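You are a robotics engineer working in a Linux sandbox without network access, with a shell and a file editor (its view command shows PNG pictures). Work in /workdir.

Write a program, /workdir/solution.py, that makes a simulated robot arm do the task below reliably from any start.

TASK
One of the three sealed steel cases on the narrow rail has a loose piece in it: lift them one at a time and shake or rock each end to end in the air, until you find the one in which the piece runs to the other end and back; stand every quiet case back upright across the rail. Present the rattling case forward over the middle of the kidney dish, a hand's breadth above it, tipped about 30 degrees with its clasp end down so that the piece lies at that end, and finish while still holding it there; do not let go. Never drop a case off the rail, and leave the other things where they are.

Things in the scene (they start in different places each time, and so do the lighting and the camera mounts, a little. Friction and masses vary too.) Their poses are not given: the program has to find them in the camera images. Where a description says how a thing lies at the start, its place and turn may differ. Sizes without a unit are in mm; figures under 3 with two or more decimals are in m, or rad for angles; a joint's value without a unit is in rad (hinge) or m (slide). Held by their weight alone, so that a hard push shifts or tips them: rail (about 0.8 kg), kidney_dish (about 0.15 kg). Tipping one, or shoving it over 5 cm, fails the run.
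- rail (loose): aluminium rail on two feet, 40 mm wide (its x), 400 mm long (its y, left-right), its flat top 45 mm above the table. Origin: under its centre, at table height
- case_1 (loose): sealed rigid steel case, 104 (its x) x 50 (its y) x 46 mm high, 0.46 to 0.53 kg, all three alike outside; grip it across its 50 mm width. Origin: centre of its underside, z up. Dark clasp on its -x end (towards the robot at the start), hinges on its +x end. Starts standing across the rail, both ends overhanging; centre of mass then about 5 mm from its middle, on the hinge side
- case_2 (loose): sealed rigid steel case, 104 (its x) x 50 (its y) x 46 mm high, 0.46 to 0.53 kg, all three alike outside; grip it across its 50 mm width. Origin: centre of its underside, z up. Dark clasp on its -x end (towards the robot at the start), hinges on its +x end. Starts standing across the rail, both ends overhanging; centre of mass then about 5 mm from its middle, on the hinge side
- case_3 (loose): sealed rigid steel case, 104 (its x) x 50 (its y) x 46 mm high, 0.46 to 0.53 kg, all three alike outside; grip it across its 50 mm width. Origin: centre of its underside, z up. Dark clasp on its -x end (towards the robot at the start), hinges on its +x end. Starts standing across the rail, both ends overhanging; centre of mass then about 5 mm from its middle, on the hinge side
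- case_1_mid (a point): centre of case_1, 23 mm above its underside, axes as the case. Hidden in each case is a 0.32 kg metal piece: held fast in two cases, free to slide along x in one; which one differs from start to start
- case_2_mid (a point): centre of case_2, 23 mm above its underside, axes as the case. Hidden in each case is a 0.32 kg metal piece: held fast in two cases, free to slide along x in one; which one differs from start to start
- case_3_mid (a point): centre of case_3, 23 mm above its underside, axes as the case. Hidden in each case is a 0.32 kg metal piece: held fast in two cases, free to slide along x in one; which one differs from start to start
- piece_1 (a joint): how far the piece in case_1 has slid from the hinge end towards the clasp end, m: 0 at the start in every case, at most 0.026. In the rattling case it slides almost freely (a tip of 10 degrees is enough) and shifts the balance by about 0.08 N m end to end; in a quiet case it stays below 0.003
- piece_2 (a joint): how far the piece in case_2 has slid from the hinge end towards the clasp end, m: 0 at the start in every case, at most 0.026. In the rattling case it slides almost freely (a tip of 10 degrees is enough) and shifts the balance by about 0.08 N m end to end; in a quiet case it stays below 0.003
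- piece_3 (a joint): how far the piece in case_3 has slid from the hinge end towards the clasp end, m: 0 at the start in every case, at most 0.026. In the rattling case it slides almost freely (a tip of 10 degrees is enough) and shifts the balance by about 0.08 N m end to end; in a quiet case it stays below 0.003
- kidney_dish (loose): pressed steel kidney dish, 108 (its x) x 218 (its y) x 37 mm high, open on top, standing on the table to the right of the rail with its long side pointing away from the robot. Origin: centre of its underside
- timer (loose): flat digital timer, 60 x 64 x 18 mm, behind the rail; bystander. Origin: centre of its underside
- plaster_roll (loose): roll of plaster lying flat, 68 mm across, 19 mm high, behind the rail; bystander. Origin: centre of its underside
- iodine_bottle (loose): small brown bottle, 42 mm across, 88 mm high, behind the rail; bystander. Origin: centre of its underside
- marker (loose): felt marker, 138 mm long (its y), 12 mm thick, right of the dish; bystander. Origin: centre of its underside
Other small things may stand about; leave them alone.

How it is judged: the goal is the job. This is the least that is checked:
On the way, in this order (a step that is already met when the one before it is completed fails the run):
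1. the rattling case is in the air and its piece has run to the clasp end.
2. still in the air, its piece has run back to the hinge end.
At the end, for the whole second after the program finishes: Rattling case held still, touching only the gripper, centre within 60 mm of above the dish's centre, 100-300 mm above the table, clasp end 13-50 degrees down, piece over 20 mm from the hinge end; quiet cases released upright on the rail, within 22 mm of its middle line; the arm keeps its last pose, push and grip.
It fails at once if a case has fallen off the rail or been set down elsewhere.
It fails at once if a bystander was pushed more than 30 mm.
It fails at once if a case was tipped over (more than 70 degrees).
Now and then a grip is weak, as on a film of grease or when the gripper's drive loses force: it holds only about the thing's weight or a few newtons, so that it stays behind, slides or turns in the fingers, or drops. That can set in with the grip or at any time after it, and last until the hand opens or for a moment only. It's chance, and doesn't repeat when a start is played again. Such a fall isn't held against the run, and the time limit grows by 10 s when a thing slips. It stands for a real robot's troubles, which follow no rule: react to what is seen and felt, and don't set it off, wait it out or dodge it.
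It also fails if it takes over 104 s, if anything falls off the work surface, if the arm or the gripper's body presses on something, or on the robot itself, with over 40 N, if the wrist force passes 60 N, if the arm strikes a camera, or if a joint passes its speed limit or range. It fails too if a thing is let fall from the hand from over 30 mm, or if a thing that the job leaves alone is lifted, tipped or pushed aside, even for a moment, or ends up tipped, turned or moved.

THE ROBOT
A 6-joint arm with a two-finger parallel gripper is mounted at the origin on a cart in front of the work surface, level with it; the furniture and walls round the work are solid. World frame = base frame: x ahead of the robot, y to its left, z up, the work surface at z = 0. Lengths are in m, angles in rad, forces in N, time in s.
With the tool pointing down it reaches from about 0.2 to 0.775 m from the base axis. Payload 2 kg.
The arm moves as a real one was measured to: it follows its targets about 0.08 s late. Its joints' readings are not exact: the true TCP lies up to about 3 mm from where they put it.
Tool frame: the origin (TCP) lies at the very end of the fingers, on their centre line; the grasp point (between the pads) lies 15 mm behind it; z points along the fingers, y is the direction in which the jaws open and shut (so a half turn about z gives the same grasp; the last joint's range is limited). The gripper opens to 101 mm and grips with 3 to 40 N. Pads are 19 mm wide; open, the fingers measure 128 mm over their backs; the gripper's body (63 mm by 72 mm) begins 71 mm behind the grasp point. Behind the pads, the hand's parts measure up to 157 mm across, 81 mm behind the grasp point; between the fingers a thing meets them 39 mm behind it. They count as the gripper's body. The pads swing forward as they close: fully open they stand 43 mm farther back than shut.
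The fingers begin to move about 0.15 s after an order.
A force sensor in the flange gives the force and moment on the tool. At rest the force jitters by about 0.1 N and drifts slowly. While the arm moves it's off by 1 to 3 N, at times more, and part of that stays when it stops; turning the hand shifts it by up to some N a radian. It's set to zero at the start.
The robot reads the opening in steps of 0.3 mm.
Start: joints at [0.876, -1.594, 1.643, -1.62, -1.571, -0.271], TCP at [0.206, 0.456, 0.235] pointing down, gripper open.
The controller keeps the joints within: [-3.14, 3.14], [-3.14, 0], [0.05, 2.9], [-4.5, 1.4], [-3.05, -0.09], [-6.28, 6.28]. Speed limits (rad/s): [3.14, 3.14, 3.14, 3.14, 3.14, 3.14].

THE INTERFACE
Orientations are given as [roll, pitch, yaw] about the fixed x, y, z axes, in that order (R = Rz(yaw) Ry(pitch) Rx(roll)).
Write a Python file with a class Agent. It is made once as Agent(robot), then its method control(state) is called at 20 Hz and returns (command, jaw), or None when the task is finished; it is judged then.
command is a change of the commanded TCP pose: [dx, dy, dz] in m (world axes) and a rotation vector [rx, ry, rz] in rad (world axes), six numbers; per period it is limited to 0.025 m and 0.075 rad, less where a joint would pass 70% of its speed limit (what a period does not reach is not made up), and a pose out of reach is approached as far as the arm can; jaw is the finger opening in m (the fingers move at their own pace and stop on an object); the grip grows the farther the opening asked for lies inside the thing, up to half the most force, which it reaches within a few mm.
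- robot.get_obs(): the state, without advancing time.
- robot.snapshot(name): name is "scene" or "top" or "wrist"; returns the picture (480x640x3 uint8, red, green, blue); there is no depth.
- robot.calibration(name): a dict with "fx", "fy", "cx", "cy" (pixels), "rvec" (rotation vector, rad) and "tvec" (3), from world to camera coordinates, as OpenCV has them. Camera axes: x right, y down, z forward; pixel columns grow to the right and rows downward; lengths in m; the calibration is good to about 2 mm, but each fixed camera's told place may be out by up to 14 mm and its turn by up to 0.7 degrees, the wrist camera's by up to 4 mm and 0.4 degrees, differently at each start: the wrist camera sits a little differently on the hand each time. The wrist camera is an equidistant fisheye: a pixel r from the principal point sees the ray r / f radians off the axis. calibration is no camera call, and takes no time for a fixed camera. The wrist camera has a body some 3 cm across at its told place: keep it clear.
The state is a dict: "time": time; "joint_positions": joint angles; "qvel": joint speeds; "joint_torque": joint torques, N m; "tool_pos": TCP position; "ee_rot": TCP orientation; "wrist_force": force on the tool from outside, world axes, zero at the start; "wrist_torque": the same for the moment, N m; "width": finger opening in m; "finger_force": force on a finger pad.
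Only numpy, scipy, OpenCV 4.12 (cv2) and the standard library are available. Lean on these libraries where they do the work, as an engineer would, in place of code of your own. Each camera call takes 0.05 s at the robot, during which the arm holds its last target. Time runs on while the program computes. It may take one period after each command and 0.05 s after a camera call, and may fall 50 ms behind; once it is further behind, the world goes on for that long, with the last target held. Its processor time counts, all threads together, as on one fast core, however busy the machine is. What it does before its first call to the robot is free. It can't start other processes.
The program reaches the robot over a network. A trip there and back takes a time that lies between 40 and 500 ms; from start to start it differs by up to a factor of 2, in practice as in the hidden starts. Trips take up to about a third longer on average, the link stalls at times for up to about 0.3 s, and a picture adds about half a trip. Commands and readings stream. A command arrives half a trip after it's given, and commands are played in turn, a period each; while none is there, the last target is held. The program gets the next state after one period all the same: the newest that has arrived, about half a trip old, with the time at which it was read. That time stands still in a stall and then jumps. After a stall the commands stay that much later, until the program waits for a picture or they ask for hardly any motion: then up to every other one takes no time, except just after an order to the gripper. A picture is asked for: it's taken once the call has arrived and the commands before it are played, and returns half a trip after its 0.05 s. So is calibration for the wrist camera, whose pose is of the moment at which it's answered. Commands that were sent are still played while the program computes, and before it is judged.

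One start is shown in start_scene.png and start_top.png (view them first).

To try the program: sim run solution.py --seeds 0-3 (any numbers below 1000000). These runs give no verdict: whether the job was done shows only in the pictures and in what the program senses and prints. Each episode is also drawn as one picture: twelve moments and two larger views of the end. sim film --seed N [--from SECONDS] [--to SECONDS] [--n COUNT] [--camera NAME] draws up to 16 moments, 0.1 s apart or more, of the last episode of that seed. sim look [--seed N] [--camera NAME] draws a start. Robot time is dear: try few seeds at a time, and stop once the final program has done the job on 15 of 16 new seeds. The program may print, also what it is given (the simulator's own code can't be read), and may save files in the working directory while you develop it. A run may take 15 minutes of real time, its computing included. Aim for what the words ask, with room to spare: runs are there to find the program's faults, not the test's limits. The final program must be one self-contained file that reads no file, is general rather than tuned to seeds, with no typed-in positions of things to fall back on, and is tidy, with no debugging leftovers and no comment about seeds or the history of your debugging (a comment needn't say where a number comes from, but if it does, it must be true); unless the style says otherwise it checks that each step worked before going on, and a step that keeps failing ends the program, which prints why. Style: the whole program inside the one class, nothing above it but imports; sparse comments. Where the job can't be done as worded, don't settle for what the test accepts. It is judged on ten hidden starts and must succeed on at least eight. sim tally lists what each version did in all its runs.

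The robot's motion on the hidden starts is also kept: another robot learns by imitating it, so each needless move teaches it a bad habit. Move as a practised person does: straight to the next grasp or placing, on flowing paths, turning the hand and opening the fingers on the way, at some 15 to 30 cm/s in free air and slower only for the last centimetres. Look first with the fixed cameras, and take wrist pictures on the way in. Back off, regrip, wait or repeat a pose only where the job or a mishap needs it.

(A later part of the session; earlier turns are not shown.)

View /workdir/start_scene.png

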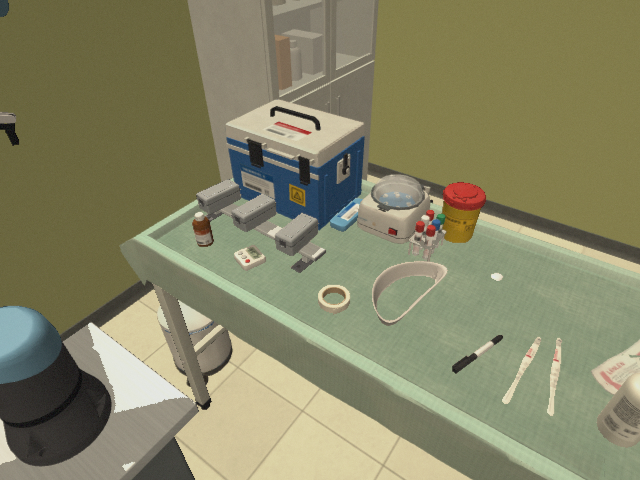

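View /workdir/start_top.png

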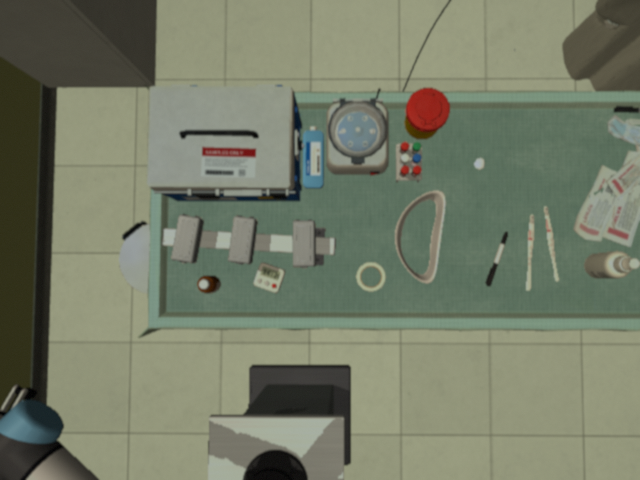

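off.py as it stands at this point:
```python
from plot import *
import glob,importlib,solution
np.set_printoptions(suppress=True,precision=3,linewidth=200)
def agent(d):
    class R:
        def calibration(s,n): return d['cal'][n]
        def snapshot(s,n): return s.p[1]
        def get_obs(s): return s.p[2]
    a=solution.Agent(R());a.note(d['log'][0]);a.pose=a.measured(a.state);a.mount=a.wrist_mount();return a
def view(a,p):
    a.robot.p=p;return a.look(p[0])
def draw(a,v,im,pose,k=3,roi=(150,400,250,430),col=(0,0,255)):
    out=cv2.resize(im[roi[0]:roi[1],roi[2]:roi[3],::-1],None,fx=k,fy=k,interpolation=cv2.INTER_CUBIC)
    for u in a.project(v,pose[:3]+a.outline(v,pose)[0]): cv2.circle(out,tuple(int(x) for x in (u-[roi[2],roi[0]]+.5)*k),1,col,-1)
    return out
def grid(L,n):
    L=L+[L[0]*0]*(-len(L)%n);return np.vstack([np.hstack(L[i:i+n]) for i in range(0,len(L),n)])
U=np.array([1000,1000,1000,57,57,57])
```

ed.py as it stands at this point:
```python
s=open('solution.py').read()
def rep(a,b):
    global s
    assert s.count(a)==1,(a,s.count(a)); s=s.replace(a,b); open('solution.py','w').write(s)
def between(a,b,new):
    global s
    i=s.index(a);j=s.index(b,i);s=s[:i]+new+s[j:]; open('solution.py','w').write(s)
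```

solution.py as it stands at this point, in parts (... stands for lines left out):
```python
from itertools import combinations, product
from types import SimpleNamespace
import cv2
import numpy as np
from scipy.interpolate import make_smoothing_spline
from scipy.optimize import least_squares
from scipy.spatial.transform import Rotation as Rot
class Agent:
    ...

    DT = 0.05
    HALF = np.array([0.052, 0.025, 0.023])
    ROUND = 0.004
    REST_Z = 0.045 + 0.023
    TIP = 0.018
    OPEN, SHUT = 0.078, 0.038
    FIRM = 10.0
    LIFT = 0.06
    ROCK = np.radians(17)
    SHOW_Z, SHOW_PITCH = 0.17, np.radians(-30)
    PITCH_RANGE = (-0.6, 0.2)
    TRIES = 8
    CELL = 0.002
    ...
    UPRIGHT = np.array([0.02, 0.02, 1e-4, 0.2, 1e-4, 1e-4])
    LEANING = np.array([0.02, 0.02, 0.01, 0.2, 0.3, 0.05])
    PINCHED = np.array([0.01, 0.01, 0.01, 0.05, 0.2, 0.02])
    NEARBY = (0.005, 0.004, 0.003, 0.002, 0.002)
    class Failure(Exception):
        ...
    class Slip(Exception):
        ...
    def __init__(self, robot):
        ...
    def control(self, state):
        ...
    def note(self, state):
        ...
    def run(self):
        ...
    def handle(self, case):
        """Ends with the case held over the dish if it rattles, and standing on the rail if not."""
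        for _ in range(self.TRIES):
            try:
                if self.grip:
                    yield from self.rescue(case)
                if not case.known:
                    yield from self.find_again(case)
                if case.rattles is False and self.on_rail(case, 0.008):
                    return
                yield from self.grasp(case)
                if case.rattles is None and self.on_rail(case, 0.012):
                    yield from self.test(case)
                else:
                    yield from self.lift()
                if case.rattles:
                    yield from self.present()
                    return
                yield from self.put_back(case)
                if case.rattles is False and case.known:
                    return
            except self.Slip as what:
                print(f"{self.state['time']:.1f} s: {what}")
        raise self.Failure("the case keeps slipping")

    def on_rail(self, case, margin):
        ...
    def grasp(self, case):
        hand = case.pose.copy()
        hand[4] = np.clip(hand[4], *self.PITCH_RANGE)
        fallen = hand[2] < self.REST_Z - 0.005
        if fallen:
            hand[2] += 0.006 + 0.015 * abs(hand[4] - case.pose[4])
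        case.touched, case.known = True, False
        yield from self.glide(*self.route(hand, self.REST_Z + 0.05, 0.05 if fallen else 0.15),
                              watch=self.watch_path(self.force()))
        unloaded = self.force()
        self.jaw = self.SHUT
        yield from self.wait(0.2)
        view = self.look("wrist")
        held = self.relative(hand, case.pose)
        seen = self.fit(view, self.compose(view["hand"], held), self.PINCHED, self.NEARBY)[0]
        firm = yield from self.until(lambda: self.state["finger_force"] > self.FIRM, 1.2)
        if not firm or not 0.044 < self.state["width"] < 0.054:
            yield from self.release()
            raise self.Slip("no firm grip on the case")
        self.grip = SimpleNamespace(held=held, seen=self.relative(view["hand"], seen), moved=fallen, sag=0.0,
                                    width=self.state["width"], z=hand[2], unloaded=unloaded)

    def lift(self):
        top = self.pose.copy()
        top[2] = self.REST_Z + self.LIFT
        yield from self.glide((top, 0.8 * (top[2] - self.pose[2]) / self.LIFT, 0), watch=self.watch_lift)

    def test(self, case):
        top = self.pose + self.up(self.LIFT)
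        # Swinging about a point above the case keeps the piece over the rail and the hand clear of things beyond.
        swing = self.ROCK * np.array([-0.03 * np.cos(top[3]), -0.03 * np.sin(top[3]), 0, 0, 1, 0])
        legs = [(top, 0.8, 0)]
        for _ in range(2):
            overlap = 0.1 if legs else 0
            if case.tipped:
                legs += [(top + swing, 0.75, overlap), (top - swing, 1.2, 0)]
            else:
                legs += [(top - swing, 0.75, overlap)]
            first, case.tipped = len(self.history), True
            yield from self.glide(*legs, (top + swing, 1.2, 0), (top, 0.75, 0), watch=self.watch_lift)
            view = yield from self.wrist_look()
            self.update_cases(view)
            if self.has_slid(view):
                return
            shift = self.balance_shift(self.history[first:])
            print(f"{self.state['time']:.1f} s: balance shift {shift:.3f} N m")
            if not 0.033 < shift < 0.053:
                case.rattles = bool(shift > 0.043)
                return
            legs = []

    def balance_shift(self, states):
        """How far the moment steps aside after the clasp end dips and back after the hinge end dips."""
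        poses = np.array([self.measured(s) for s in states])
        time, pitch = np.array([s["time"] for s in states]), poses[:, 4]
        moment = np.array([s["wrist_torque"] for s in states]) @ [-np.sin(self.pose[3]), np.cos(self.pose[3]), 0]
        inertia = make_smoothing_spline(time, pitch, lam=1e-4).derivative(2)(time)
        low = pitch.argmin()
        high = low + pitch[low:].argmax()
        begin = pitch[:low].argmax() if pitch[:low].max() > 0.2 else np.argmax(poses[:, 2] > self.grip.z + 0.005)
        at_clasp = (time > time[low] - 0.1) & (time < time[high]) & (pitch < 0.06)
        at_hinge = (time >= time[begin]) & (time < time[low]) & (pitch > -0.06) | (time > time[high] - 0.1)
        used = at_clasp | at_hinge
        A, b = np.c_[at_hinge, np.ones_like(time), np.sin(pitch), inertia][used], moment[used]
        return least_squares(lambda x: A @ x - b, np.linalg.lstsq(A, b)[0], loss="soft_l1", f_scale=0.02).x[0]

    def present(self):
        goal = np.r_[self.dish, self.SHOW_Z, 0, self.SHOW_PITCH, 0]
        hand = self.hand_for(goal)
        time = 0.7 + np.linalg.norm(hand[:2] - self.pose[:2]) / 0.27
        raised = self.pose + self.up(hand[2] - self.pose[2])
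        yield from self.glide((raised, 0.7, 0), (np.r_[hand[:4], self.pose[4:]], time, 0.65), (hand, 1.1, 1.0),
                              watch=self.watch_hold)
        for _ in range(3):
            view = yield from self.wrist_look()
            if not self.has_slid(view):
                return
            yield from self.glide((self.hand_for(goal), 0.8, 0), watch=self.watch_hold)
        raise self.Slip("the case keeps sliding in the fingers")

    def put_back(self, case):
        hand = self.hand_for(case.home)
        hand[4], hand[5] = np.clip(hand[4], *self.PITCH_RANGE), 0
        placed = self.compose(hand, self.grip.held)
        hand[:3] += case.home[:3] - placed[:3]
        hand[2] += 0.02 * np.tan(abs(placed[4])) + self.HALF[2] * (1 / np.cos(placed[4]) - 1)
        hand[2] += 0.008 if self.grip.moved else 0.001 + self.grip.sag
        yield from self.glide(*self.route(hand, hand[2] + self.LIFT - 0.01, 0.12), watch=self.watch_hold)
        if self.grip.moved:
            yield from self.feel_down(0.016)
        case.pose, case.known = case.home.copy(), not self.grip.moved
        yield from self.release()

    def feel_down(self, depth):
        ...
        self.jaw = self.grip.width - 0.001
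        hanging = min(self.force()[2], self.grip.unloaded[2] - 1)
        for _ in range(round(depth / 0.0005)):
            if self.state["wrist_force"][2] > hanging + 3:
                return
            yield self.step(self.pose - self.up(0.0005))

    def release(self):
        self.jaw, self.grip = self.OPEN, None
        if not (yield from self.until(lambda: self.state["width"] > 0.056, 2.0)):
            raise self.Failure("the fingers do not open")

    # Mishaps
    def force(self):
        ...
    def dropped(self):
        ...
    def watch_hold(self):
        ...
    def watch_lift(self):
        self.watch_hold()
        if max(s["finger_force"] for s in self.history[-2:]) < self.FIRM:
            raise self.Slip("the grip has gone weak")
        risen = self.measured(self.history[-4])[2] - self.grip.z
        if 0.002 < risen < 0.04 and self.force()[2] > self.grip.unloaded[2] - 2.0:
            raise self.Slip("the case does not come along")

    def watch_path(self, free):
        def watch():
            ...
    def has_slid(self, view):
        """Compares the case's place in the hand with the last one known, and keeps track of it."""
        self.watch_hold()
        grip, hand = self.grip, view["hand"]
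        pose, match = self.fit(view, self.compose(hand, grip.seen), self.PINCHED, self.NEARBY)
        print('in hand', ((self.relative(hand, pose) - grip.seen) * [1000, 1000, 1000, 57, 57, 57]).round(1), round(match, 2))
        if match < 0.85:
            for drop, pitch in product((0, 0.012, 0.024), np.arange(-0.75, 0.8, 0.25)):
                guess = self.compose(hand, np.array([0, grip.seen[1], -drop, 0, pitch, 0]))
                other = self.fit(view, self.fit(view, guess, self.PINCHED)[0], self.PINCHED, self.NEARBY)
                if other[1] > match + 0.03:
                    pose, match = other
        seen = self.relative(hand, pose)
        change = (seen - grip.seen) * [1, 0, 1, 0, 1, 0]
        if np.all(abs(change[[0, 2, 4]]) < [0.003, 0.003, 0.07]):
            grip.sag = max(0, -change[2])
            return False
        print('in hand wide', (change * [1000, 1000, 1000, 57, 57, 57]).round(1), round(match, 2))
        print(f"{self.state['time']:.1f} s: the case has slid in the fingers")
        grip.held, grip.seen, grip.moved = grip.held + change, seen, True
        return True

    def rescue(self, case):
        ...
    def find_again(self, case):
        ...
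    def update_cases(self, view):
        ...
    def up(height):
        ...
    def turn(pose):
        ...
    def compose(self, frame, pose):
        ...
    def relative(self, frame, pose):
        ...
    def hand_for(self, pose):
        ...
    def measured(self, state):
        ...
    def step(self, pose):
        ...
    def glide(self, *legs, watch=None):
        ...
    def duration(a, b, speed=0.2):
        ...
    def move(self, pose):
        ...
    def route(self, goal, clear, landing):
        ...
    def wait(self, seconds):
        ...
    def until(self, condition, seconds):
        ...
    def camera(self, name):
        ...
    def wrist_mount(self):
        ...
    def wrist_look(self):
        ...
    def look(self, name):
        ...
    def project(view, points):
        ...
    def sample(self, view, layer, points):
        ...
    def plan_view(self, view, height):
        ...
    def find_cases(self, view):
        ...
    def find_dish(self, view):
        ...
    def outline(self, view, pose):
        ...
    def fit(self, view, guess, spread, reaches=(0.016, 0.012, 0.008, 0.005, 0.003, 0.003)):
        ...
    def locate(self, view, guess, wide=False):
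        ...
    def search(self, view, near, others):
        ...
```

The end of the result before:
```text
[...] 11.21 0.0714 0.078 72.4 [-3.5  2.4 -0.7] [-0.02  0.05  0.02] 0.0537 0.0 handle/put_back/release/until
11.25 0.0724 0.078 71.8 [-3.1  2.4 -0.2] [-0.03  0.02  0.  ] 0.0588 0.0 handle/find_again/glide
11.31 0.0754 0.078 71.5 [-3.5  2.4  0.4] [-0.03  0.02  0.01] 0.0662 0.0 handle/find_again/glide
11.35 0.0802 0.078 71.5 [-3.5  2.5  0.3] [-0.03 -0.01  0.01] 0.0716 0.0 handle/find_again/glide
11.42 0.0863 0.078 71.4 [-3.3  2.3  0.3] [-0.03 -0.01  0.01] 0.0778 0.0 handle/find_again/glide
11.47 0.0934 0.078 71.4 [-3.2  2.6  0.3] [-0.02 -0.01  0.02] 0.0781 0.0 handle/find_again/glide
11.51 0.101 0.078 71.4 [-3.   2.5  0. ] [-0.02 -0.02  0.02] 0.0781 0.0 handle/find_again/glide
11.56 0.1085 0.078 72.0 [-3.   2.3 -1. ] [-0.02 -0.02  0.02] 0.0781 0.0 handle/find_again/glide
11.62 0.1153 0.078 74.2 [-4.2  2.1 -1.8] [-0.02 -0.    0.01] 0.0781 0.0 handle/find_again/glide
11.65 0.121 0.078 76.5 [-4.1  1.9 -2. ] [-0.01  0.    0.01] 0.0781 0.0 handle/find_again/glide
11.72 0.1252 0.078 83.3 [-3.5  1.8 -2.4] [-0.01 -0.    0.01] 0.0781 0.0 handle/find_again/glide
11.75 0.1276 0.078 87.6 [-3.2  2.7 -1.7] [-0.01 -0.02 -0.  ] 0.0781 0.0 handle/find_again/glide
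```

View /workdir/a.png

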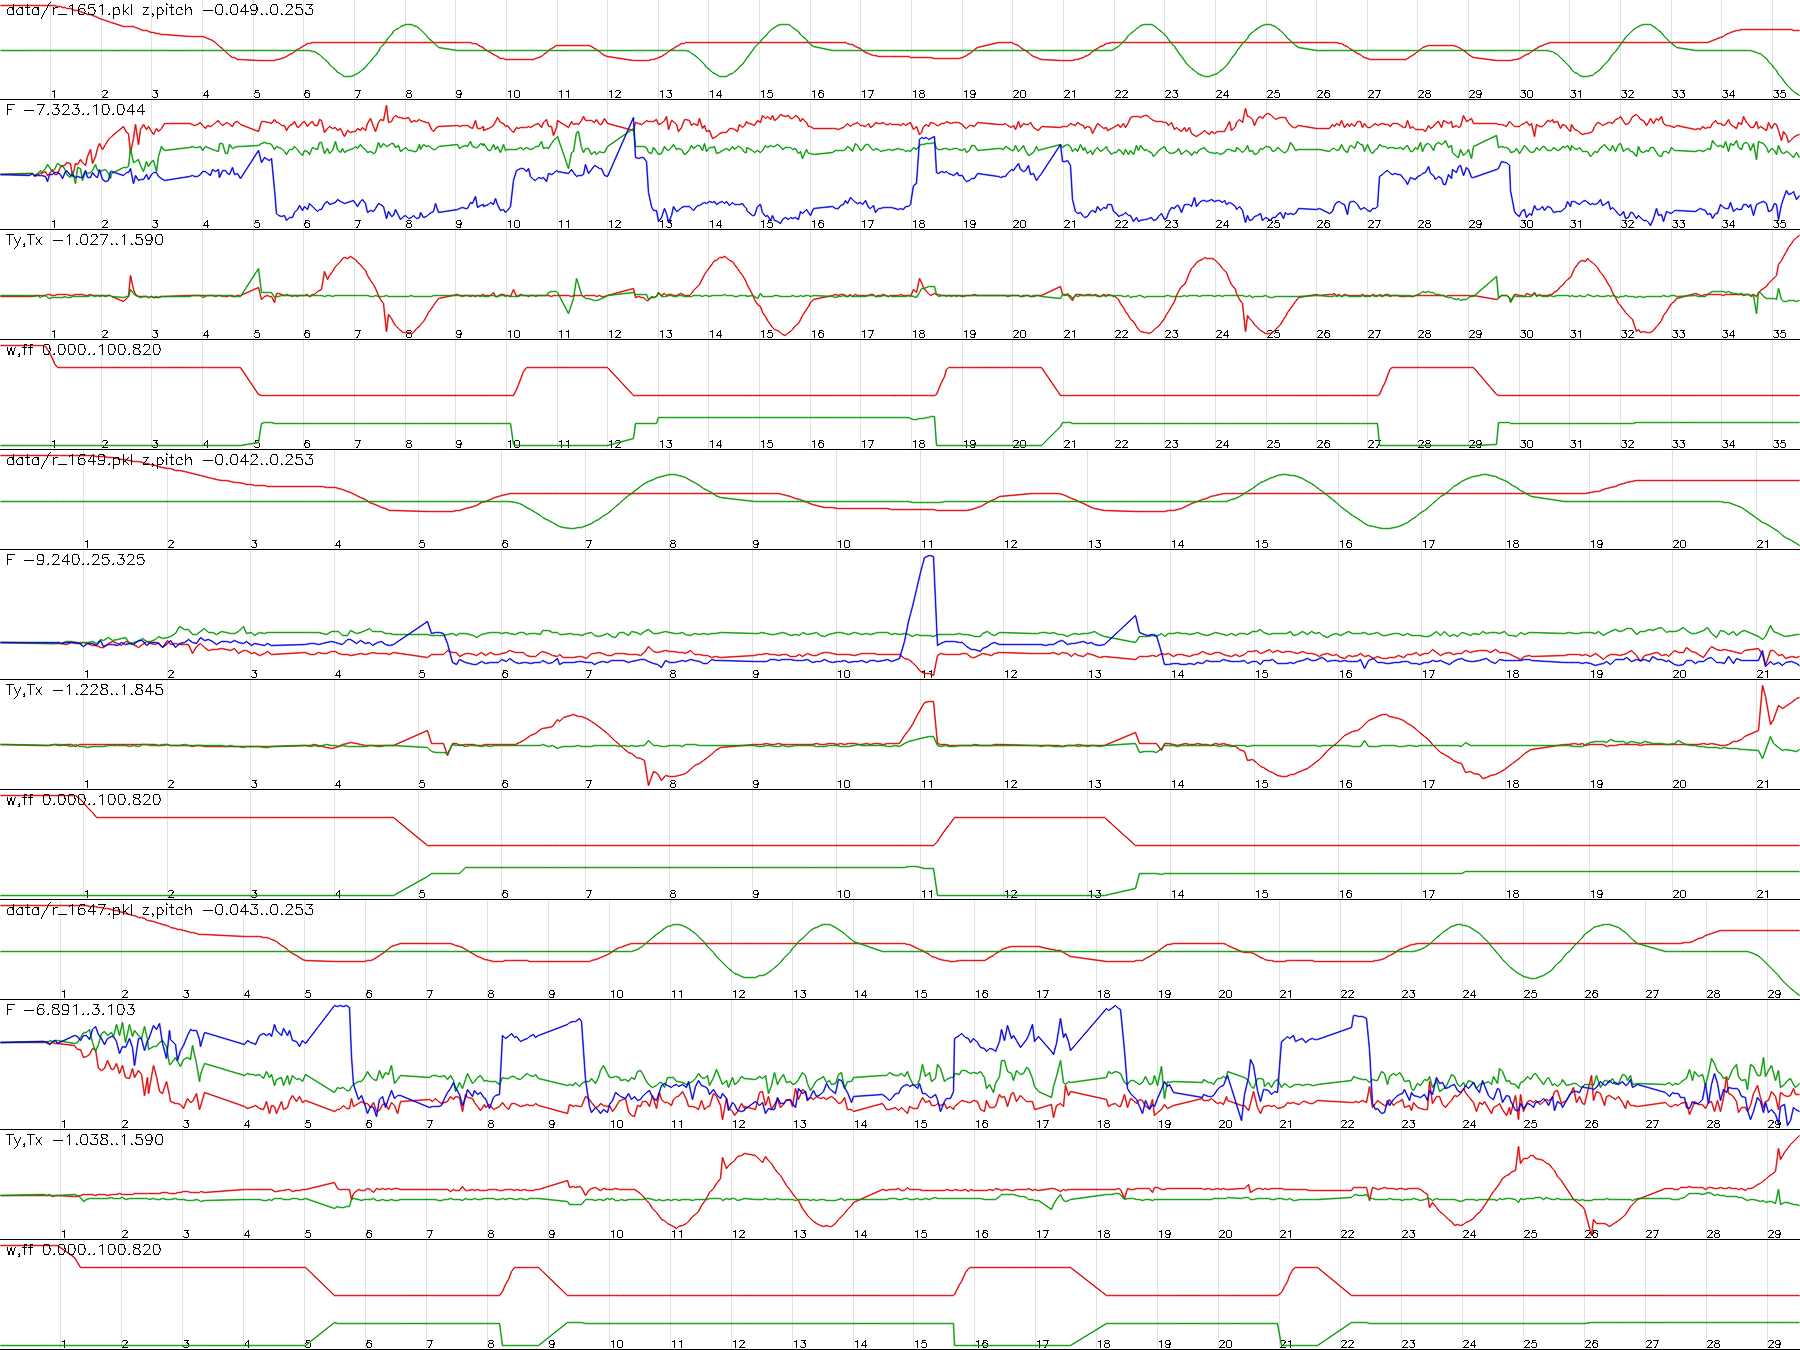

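```bash
cd /workdir; cat > t5.py <<'E'
from off import *
from scipy.optimize import least_squares
from scipy.interpolate import make_smoothing_spline
import itertools
L=[]
for f in sorted(glob.glob('data/r_*')):
  d=load(f)
  for k,g in itertools.groupby(range(len(d['t'])),lambda i:'handle/test' in d['log'][i]['tag']):
    g=np.array(list(g))
    if not k or len(g)<60: continue
    g=np.r_[g,g[-1]+1] if g[-1]+1<len(d['t']) else g
    t,ix=np.unique(d['t'][g],return_index=True);ix=g[ix]
    p=d['e'][ix,1];T=d['T'][ix,1];z=d['p'][ix,2];Fx=d['Fl'][ix,0]
    sp=make_smoothing_spline(t,p,lam=1e-4);acc=sp.derivative(2)(t);vel=sp.derivative(1)(t)
    low=p.argmin();high=low+p[low:].argmax();begin=p[:low].argmax() if p[:low].max()>.2 else np.argmax(z>.073)
    s1=(t>t[low]-.1)&(t<t[high])&(p<.06);s0=(t>=t[begin])&(t<t[low])&(p>-.06)|(t>t[high]-.1);u=s0|s1
    def ft(*c):
        A=np.c_[(s0,np.ones(len(t)),np.sin(p))+c]
        r=least_squares(lambda x:A[u]@x-T[u],np.linalg.lstsq(A[u],T[u])[0],loss='soft_l1',f_scale=.02);return r.x,np.median(abs(r.fun))*1.48,A
    out=''
    for c in((acc,),(acc,vel),(acc,p*p),(acc,np.tanh(vel/.1))):
        x,s,A=ft(*c);out+=' | %6.3f sd %.3f %s'%(x[0],s,x[3:])
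    print(f[-8:-4],'%4.1f'%t[0],out)
    x,s,A=ft(acc)
    if f[-8:-4] in('1717','1647','1691'):L.append(panel(t,[np.clip(T-A[:,1:]@x[1:]-x[0],-.15,.15),p*.5],f,H=250,W=900))
cv2.imwrite('a.png',grid(L,2))
E
python3 t5.py
```

View /workdir/a.png

```text
1647  9.3  |  0.032 sd 0.017 [0.029] | -0.070 sd 0.015 [ 0.027 -0.057] |  0.032 sd 0.017 [0.03  0.091] |  0.005 sd 0.016 [ 0.027 -0.011]
1647 22.2  |  0.116 sd 0.017 [0.016] |  0.082 sd 0.016 [ 0.016 -0.02 ] |  0.115 sd 0.015 [ 0.012 -0.194] |  0.110 sd 0.018 [ 0.017 -0.003]
1648  5.1  |  0.008 sd 0.016 [0.025] | -0.019 sd 0.013 [ 0.021 -0.031] |  0.015 sd 0.011 [0.025 0.141] | -0.007 sd 0.014 [ 0.024 -0.011]
1648 12.7  |  0.079 sd 0.014 [0.019] |  0.047 sd 0.013 [ 0.016 -0.039] |  0.086 sd 0.011 [0.017 0.259] |  0.061 sd 0.015 [ 0.021 -0.015]
1649  5.1  |  0.091 sd 0.009 [0.015] |  0.091 sd 0.009 [0.015 0.   ] |  0.087 sd 0.008 [ 0.015 -0.072] |  0.092 sd 0.009 [0.015 0.001]
1649 13.6  |  0.081 sd 0.012 [0.021] |  0.041 sd 0.011 [ 0.02  -0.025] |  0.081 sd 0.012 [0.021 0.001] |  0.029 sd 0.009 [ 0.02  -0.025]
1651  5.2  |  0.006 sd 0.014 [0.01] | -0.002 sd 0.012 [ 0.009 -0.009] |  0.008 sd 0.014 [0.01  0.037] |  0.002 sd 0.013 [ 0.01  -0.003]
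1651 12.6  |  0.011 sd 0.017 [0.019] |  0.018 sd 0.016 [0.02  0.008] |  0.002 sd 0.017 [ 0.019 -0.19 ] |  0.017 sd 0.016 [0.019 0.004]
1651 20.9  |  0.008 sd 0.014 [0.018] |  0.031 sd 0.013 [0.018 0.013] |  0.007 sd 0.014 [ 0.013 -0.146] |  0.016 sd 0.014 [0.018 0.004]
1651 29.6  |  0.084 sd 0.014 [0.013] |  0.076 sd 0.013 [ 0.012 -0.01 ] |  0.087 sd 0.014 [0.013 0.076] |  0.082 sd 0.014 [ 0.013 -0.002]
1691  7.8  | -0.015 sd 0.012 [0.021] |  0.014 sd 0.011 [0.02  0.017] | -0.016 sd 0.012 [ 0.019 -0.067] | -0.015 sd 0.012 [0.021 0.   ]
1691 16.1  | -0.005 sd 0.014 [0.013] |  0.004 sd 0.012 [0.014 0.01 ] | -0.010 sd 0.011 [ 0.013 -0.137] | -0.003 sd 0.013 [0.013 0.001]
1691 23.2  |  0.090 sd 0.014 [0.025] |  0.089 sd 0.014 [ 0.025 -0.001] |  0.087 sd 0.017 [ 0.025 -0.104] |  0.080 sd 0.015 [ 0.025 -0.008]
1699  8.2  | -0.005 sd 0.011 [0.018] |  0.004 sd 0.010 [0.018 0.005] | -0.005 sd 0.011 [ 0.017 -0.025] | -0.006 sd 0.011 [ 0.018 -0.001]
1699 16.4  |  0.074 sd 0.014 [0.02] |  0.057 sd 0.012 [ 0.018 -0.019] |  0.076 sd 0.013 [0.02 0.05] |  0.064 sd 0.013 [ 0.019 -0.006]
1717  4.9  | -0.017 sd 0.015 [0.007] | -0.010 sd 0.014 [0.009 0.01 ] | -0.014 sd 0.015 [0.008 0.073] | -0.009 sd 0.016 [0.008 0.007]
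1717 11.8  | -0.032 sd 0.019 [0.012] | -0.006 sd 0.015 [0.016 0.03 ] | -0.034 sd 0.020 [ 0.012 -0.036] | -0.014 sd 0.014 [0.012 0.013]
1717 18.9  |  0.055 sd 0.020 [0.017] |  0.062 sd 0.020 [0.018 0.008] |  0.054 sd 0.020 [ 0.017 -0.041] |  0.047 sd 0.020 [ 0.017 -0.006]
1737  4.9  |  0.116 sd 0.015 [0.027] |  0.114 sd 0.015 [ 0.026 -0.004] |  0.119 sd 0.016 [0.026 0.069] |  0.110 sd 0.016 [ 0.027 -0.006]
1745  5.0  | -0.000 sd 0.010 [0.012] |  0.008 sd 0.011 [0.013 0.009] | -0.004 sd 0.010 [ 0.012 -0.117] | -0.003 sd 0.011 [ 0.012 -0.002]
1745 12.2  |  0.080 sd 0.012 [0.008] |  0.089 sd 0.012 [0.01  0.011] |  0.079 sd 0.012 [ 0.008 -0.012] |  0.084 sd 0.011 [0.009 0.003]
1748  5.2  | -0.018 sd 0.014 [0.011] | -0.018 sd 0.014 [ 0.011 -0.   ] | -0.015 sd 0.012 [0.01 0.07] | -0.016 sd 0.013 [0.01  0.002]
1748 16.3  |  0.079 sd 0.010 [0.004] |  0.118 sd 0.009 [0.005 0.024] |  0.080 sd 0.011 [0.007 0.079] |  0.080 sd 0.010 [0.004 0.001]
```

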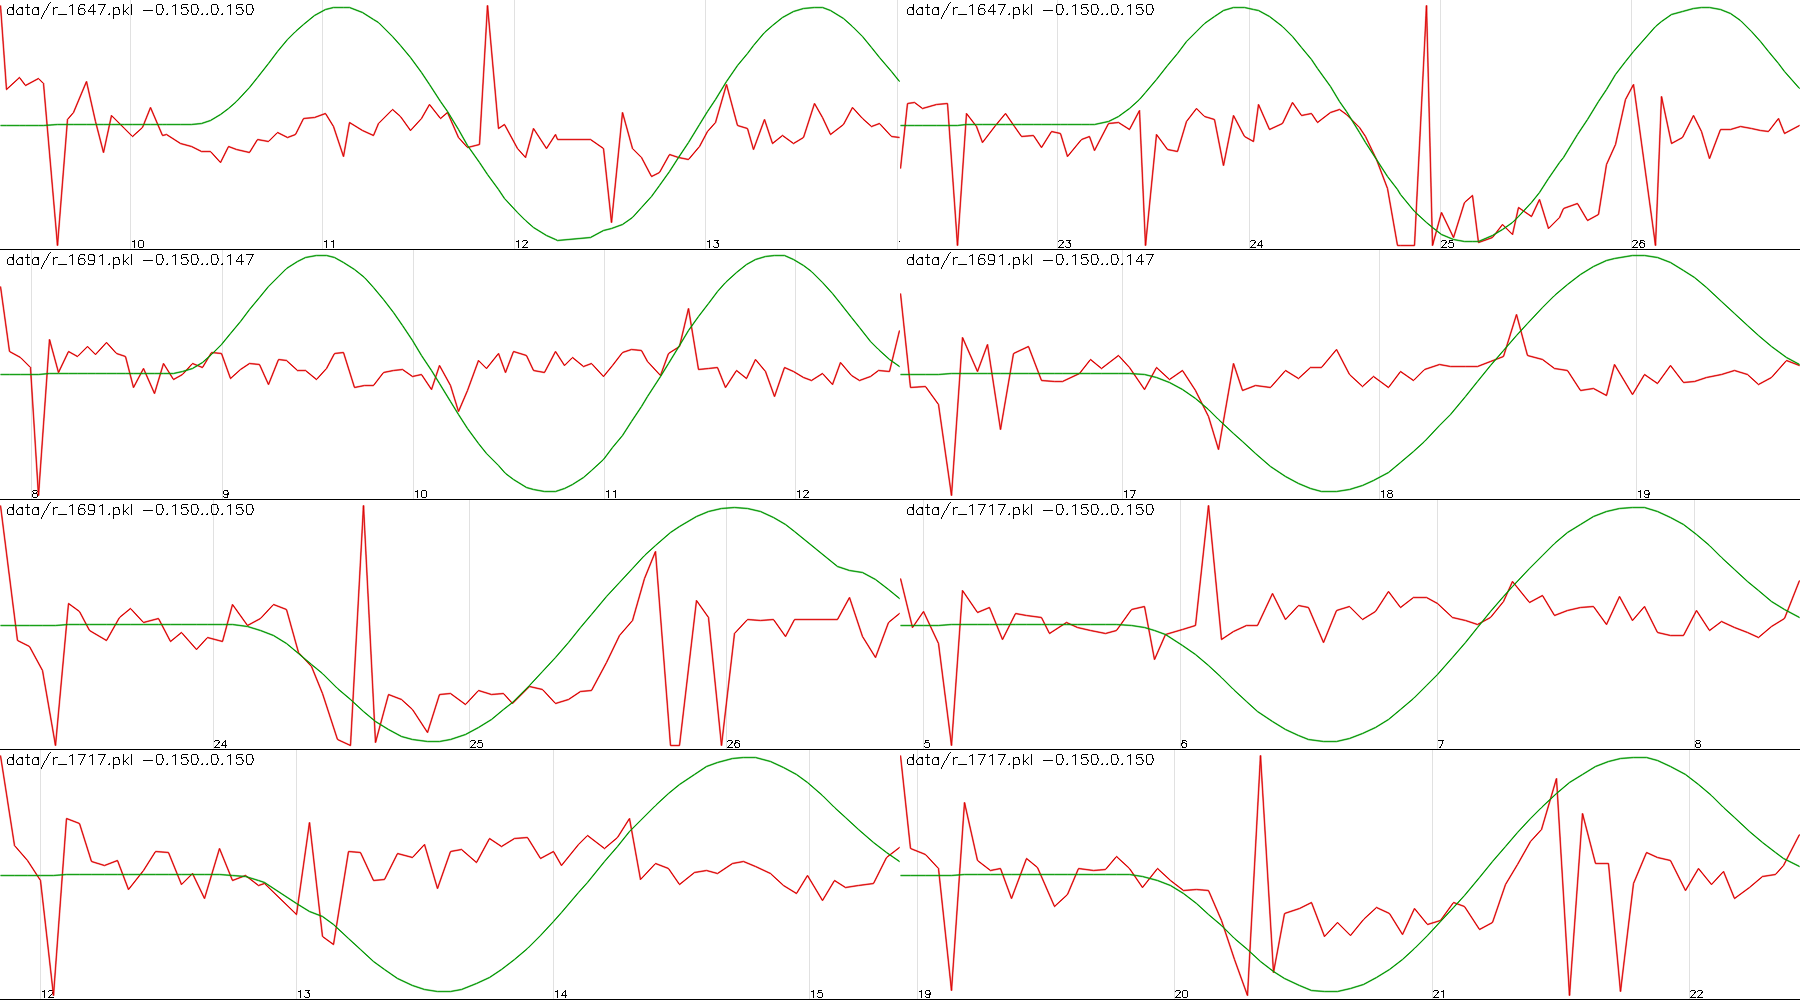

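```bash
cd /workdir; cat > t5.py <<'E'
from off import *
from scipy.optimize import least_squares
from scipy.interpolate import make_smoothing_spline
import itertools
rows=[]
for f in sorted(glob.glob('data/r_*')):
  d=load(f)
  for k,g in itertools.groupby(range(len(d['t'])),lambda i:'handle/test' in d['log'][i]['tag']):
    g=np.array(list(g))
    if not k or len(g)<60: continue
    g=np.r_[g,g[-1]+1] if g[-1]+1<len(d['t']) else g
    t,ix=np.unique(d['t'][g],return_index=True);ix=g[ix]
    p=d['e'][ix,1];T=d['T'][ix,1];z=d['p'][ix,2]
    sp=make_smoothing_spline(t,p,lam=1e-4);acc=sp.derivative(2)(t);vel=sp.derivative(1)(t)
    low=p.argmin();high=low+p[low:].argmax();begin=np.argmax(p>.16) if p[:low].max()>.2 else np.argmax(z>.073)
    row=[]
    for th in (.29,.16,.19):
      s1=((p<-th)|(t>t[low]-.1))&(t<t[high])&(p<.06);s0=(t>=t[begin])&(t<t[low])&(p>-.06)|(t>t[high]-.1)|(t>t[low])&(p>th);u=s0|s1
      def ft(*c):
        A=np.c_[(s0,np.ones(len(t)),np.sin(p))+c]
        return least_squares(lambda x:A[u]@x-T[u],np.linalg.lstsq(A[u],T[u])[0],loss='soft_l1',f_scale=.02).x[0]
      row+=[ft(acc),ft(acc,vel),ft(acc,np.tanh(vel/.2))]
    rows.append(row);print(f[-8:-4],'%4.1f'%t[0],np.array(row))
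r=np.array(rows);q=r[:,0]<.045
for m in(q,~q):print('mean',r[m].mean(0),'\nsd  ',r[m].std(0),'\nmin ',r[m].min(0),'\nmax ',r[m].max(0))
E
python3 t5.py
```

```text
1647  9.3 [ 0.03  -0.001  0.015  0.026 -0.003  0.009  0.03  -0.001  0.013]
1647 22.2 [0.116 0.11  0.114 0.122 0.146 0.133 0.118 0.111 0.114]
1648  5.1 [ 0.008 -0.019 -0.01   0.007 -0.002  0.     0.008 -0.004 -0.001]
1648 12.7 [0.079 0.047 0.058 0.083 0.09  0.087 0.081 0.073 0.076]
1649  5.1 [0.091 0.091 0.091 0.095 0.108 0.103 0.096 0.111 0.105]
1649 13.6 [0.081 0.075 0.074 0.085 0.141 0.112 0.082 0.119 0.1  ]
1651  5.2 [ 0.006 -0.002  0.     0.008  0.001  0.002  0.008 -0.     0.001]
1651 12.6 [0.011 0.018 0.016 0.014 0.018 0.017 0.013 0.017 0.016]
1651 20.9 [0.007 0.015 0.012 0.005 0.004 0.005 0.007 0.007 0.007]
1651 29.6 [0.084 0.076 0.08  0.089 0.113 0.104 0.088 0.107 0.1  ]
1691  7.8 [-0.016  0.007 -0.007 -0.015 -0.007 -0.011 -0.015 -0.004 -0.011]
1691 16.1 [-0.005  0.004 -0.003  0.     0.01   0.005 -0.001  0.006  0.001]
1691 23.2 [0.09  0.089 0.082 0.091 0.102 0.095 0.089 0.087 0.086]
1699  8.2 [-0.005  0.008  0.001 -0.004  0.005  0.001 -0.005  0.003 -0.001]
1699 16.4 [0.074 0.057 0.062 0.076 0.08  0.077 0.074 0.067 0.069]
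1717  4.9 [-0.017 -0.01  -0.008 -0.017 -0.006 -0.007 -0.019 -0.009 -0.01 ]
1717 11.8 [-0.032 -0.006 -0.011 -0.03  -0.014 -0.018 -0.03  -0.009 -0.015]
1717 18.9 [0.055 0.062 0.051 0.053 0.073 0.063 0.051 0.057 0.052]
1737  4.9 [0.116 0.114 0.111 0.118 0.138 0.131 0.116 0.128 0.124]
1745  5.0 [-0.     0.008  0.     0.     0.009  0.005  0.     0.008  0.004]
1745 12.2 [0.08  0.089 0.086 0.084 0.119 0.108 0.081 0.107 0.098]
1748  5.2 [-0.018 -0.018 -0.016 -0.017 -0.011 -0.011 -0.017 -0.009 -0.01 ]
1748 16.3 [0.079 0.091 0.084 0.083 0.133 0.103 0.081 0.106 0.091]
mean [-0.003  0.    -0.001 -0.002  0.    -0.    -0.002  0.    -0.   ] 
sd   [0.016 0.011 0.01  0.015 0.009 0.009 0.016 0.008 0.009] 
min  [-0.032 -0.019 -0.016 -0.03  -0.014 -0.018 -0.03  -0.009 -0.015] 
max  [0.03  0.018 0.016 0.026 0.018 0.017 0.03  0.017 0.016]
mean [0.086 0.082 0.081 0.089 0.113 0.101 0.087 0.097 0.092] 
sd   [0.017 0.02  0.019 0.018 0.024 0.02  0.018 0.022 0.02 ] 
min  [0.055 0.047 0.051 0.053 0.073 0.063 0.051 0.057 0.052] 
max  [0.116 0.114 0.114 0.122 0.146 0.133 0.118 0.128 0.124]
```

```bash
cd /workdir; python3 - <<'E'
from ed import *
rep("    FIRM = 10.0","    FIRM = 17.0")
rep('''                if case.rattles is None and self.on_rail(case, 0.012):
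                    yield from self.test(case)
                else:
                    yield from self.lift()
                if case.rattles:
''','''                if case.rattles is None and self.on_rail(case, 0.012):
                    yield from self.test(case)
                else:
                    yield from self.lift()
                if case.rattles and not self.grip.slid:
''')
rep("moved=fallen, sag=0.0,\n                                    width=self.state[\"width\"], z=hand[2], unloaded=unloaded)",
    "fallen=fallen, slid=False,\n                                    sag=0.0, width=self.state[\"width\"], z=hand[2], unloaded=unloaded,\n                                    since=len(self.history))")
between("    def test(","    def present(",'''    def test(self, case):
        top = self.pose + self.up(self.LIFT)
        # Swinging about a point above the case keeps the piece over the rail and the hand clear of things beyond.
        swing = self.ROCK * np.array([-0.03 * np.cos(top[3]), -0.03 * np.sin(top[3]), 0, 0, 1, 0])
        legs = [(top, 0.8, 0)]
        for _ in range(2):
            overlap = 0.1 if legs else 0
            if case.tipped:
                legs += [(top + swing, 0.75, overlap), (top - swing, 1.2, 0)]
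            else:
                legs += [(top - swing, 0.75, overlap)]
            first = len(self.history)
            try:
                yield from self.glide(*legs, (top + swing, 1.2, 0), (top, 0.75, 0), watch=self.watch_lift)
            except self.Slip:
                case.tipped |= self.pose[4] != top[4] or self.pose[2] > top[2] - 0.001
                raise
            view = yield from self.wrist_look()
            self.update_cases(view)
            case.tipped = True
            slid = self.has_slid(view)
            if abs(self.grip.held[0]) > 0.004 or abs(self.grip.held[4]) > 0.12:
                return
            shift = self.balance_shift(self.history[first:])
            print(f"{self.state['time']:.1f} s: balance shift {shift:.3f} N m")
            if not 0.032 < shift < 0.05:
                case.rattles = bool(shift > 0.04)
            if slid or case.rattles is not None:
                return
            legs = []

    def balance_shift(self, states):
        """How far the moment steps aside as the clasp end dips and back as the hinge end dips."""
        poses = np.array([self.measured(s) for s in states])
        time, pitch = np.array([s["time"] for s in states]), poses[:, 4]
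        moment = np.array([s["wrist_torque"] for s in states]) @ [-np.sin(self.pose[3]), np.cos(self.pose[3]), 0]
        smooth = make_smoothing_spline(time, pitch, lam=1e-4)
        low = pitch.argmin()
        begin = np.argmax(pitch > 0.16 if pitch[:low].max() > 0.2 else poses[:, 2] > self.grip.z + 0.005)
        out = time >= time[np.argmax(pitch < -0.16)]
        back = time >= time[low + np.argmax(pitch[low:] > 0.16)]
        at_clasp = out & ~back & (pitch < 0.06)
        at_hinge = (time >= time[begin]) & ~out & (pitch > -0.06) | back
        # The other columns take up the hand's weight, the sensor's error in motion and inertia.
        A = np.c_[at_hinge, np.ones_like(time), np.sin(pitch), smooth(time, 1), smooth(time, 2)]
        A, b = A[at_clasp | at_hinge], moment[at_clasp | at_hinge]
        return least_squares(lambda x: A @ x - b, np.linalg.lstsq(A, b)[0], loss="soft_l1", f_scale=0.02).x[0]

''')
rep('''            try:
                yield from self.glide(*legs, (top + swing, 1.2, 0), (top, 0.75, 0), watch=self.watch_lift)
            except self.Slip:
                case.tipped |= self.pose[4] != top[4] or self.pose[2] > top[2] - 0.001
                raise
''','''            for command in self.glide(*legs, (top + swing, 1.2, 0), (top, 0.75, 0), watch=self.watch_lift):
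                case.tipped |= self.pose[4] < -0.05
                yield command
''')
rep("            case.tipped = True\n            slid","            slid")
between("        hand[2] += 0.008 if self.grip.moved","    def release(",'''        exact = not (self.grip.slid or self.grip.fallen)
        hand[2] += 0.001 + self.grip.sag if exact else 0.007
        yield from self.glide(*self.route(hand, hand[2] + self.LIFT - 0.01, 0.12), watch=self.watch_hold)
        if not exact:
            yield from self.feel_down(0.015)
        case.pose, case.known = case.home.copy(), exact
        yield from self.release()

    def feel_down(self, depth):
        """Creeps down until the rail takes the case's weight."""
        hanging = min(self.force()[2], self.grip.unloaded[2] - 1)
        for _ in range(round(depth / 0.0003)):
            if self.state["wrist_force"][2] > hanging + 4:
                yield self.step(self.pose + self.up(self.measured(self.state)[2] - self.pose[2]))
                return
            yield self.step(self.pose - self.up(0.0003))
            self.watch_hold()

''')
rep("grip.held, grip.seen, grip.moved =","grip.held, grip.seen, grip.slid =")
rep('''        risen = self.measured(self.history[-4])[2] - self.grip.z
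        if 0.002 < risen < 0.04 and''','''        risen = self.measured(self.history[max(self.grip.since - 1, len(self.history) - 4)])[2] - self.grip.z
        if 0.002 < risen < 0.04 and''')
E
cat > tam.py <<'E'

Logged = Agent
class Agent(Logged):
    # test only: lets the fingers go slack at a chosen moment
    PLAN = %s
    def tamper(self, out, names):
        self.count = getattr(self, 'count', {})
        phase, at, n, jaw = self.PLAN
        if phase in names:
            self.count[phase] = self.count.get(phase, 0) + 1
            if at <= self.count[phase] < at + n:
                return out[0], jaw
        return out
E
t(){ (cat solution.py devtail.py; sed "s/%s/$2/" tam.py) > dev_$1.py; sim run dev_$1.py --seeds $1 | grep -v drawn | cut -c1-330; }
rm data/r_*; t 20 "('test',27,2,0.056)"; t 21 "('test',50,3,0.056)"; t 3 "('present',22,3,0.056)"; t 22 "('test',40,1,0.0515)"
```

```text
seed 20: ran (20.65 s, 0.13 s of it while the program computed)
  peaks (forces smoothed over 0.04 s; joint_speed as a share of its limit): {'wrist_N': 7.27, 'joint_speed': 0.61}
  printed:
    data/r_1933.pkl
    7.2 s: the grip has gone weak
    again [ 0.47   0.098  0.068 -0.053 -0.    -0.   ] 0.8620689655172413
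    in hand [-1.1  0.9  1.8  0.2 -2.6  0. ] 0.88
    16.0 s: balance shift 0.137 N m
    in hand [-0.7  1.1  2.6  0.1  0.1  0.1] 0.99
1 run
seed 21: ran (31.58 s, 0.13 s of it while the program computed)
  peaks (forces smoothed over 0.04 s; joint_speed as a share of its limit): {'wrist_N': 7.77, 'joint_speed': 0.48}
  printed:
    data/r_1961.pkl
    7.9 s: the grip has gone weak
    again [ 0.511  0.198  0.068  0.151 -0.     0.   ] 0.9568965517241379
    in hand [-0.5  0.2  1.1 -0.  -2.8  0. ] 1.0
    20.2 s: balance shift 0.009 N m
    in hand [-0.4 -0.9  1.   0.1 -0.8  0. ] 0.99
    27.4 s: balance shift 0.117 N m
    in hand [-0.8 -0.8  1.8  0.2 -1.5  0.1] 0.99
1 run
seed 3: ran (21.46 s, 0.79 s of it while the program computed)
  peaks (forces smoothed over 0.04 s; joint_speed as a share of its limit): {'wrist_N': 7.22, 'joint_speed': 0.53}
  printed:
    data/r_1984.pkl
    in hand [-0.2  0.1  0.7  0.  -0.8  0. ] 0.97
    8.9 s: balance shift 0.065 N m
    10.5 s: the case has left the fingers
    search [(np.float64(0.87), array([ 0.542, -0.085,  0.053, -0.181, -1.401, -0.014])), (np.float64(0.72), array([ 0.567, -0.089,  0.059, -0.16 ,  1.077,  0.008])), (np.float64(0.72), array([ 0.568, -0.089,  0.059, -0.145,  1.08 ,  0.009]))]
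    searched [ 0.542 -0.084  0.055 -0.188 -1.399 -0.019] 0.9137931034482759
    in hand [ 0.3  0.5  0.6  0.2 -0.7 -0. ] 1.0
1 run
seed 22: ran (36.43 s, 0.27 s of it while the program computed)
  peaks (forces smoothed over 0.04 s; joint_speed as a share of its limit): {'wrist_N': 9.14, 'joint_speed': 0.59}
  printed:
    data/r_2007.pkl
    7.5 s: the grip has gone weak
    in hand [ -2.8   1.8 -11.1  -0.1   2.7  -0.1] 0.65
    in hand wide [ -0.9   0.  -25.3  -0.   -0.8  -0. ] 1.0
    8.9 s: the case has slid in the fingers
    again [ 0.479  0.121  0.068  0.141 -0.     0.   ] 0.9568965517241379
    in hand [-0.2  1.3  0.7  0.2  0.4 -0. ] 0.99
    18.6 s: balance shift -0.000 N m
    in hand [-0.3  0.3  1.   0.1 -0.7  0. ] 1.0
    25.9 s: balance shift -0.009 N m
    in hand [ 0.  -0.1 -1.1  0.2 -0.8 -0. ] 0.95
    33.0 s: balance shift 0.098 N m
    in hand [-0.3  0.  -0.9  0.2 -2.   0.1] 1.0
1 run
```

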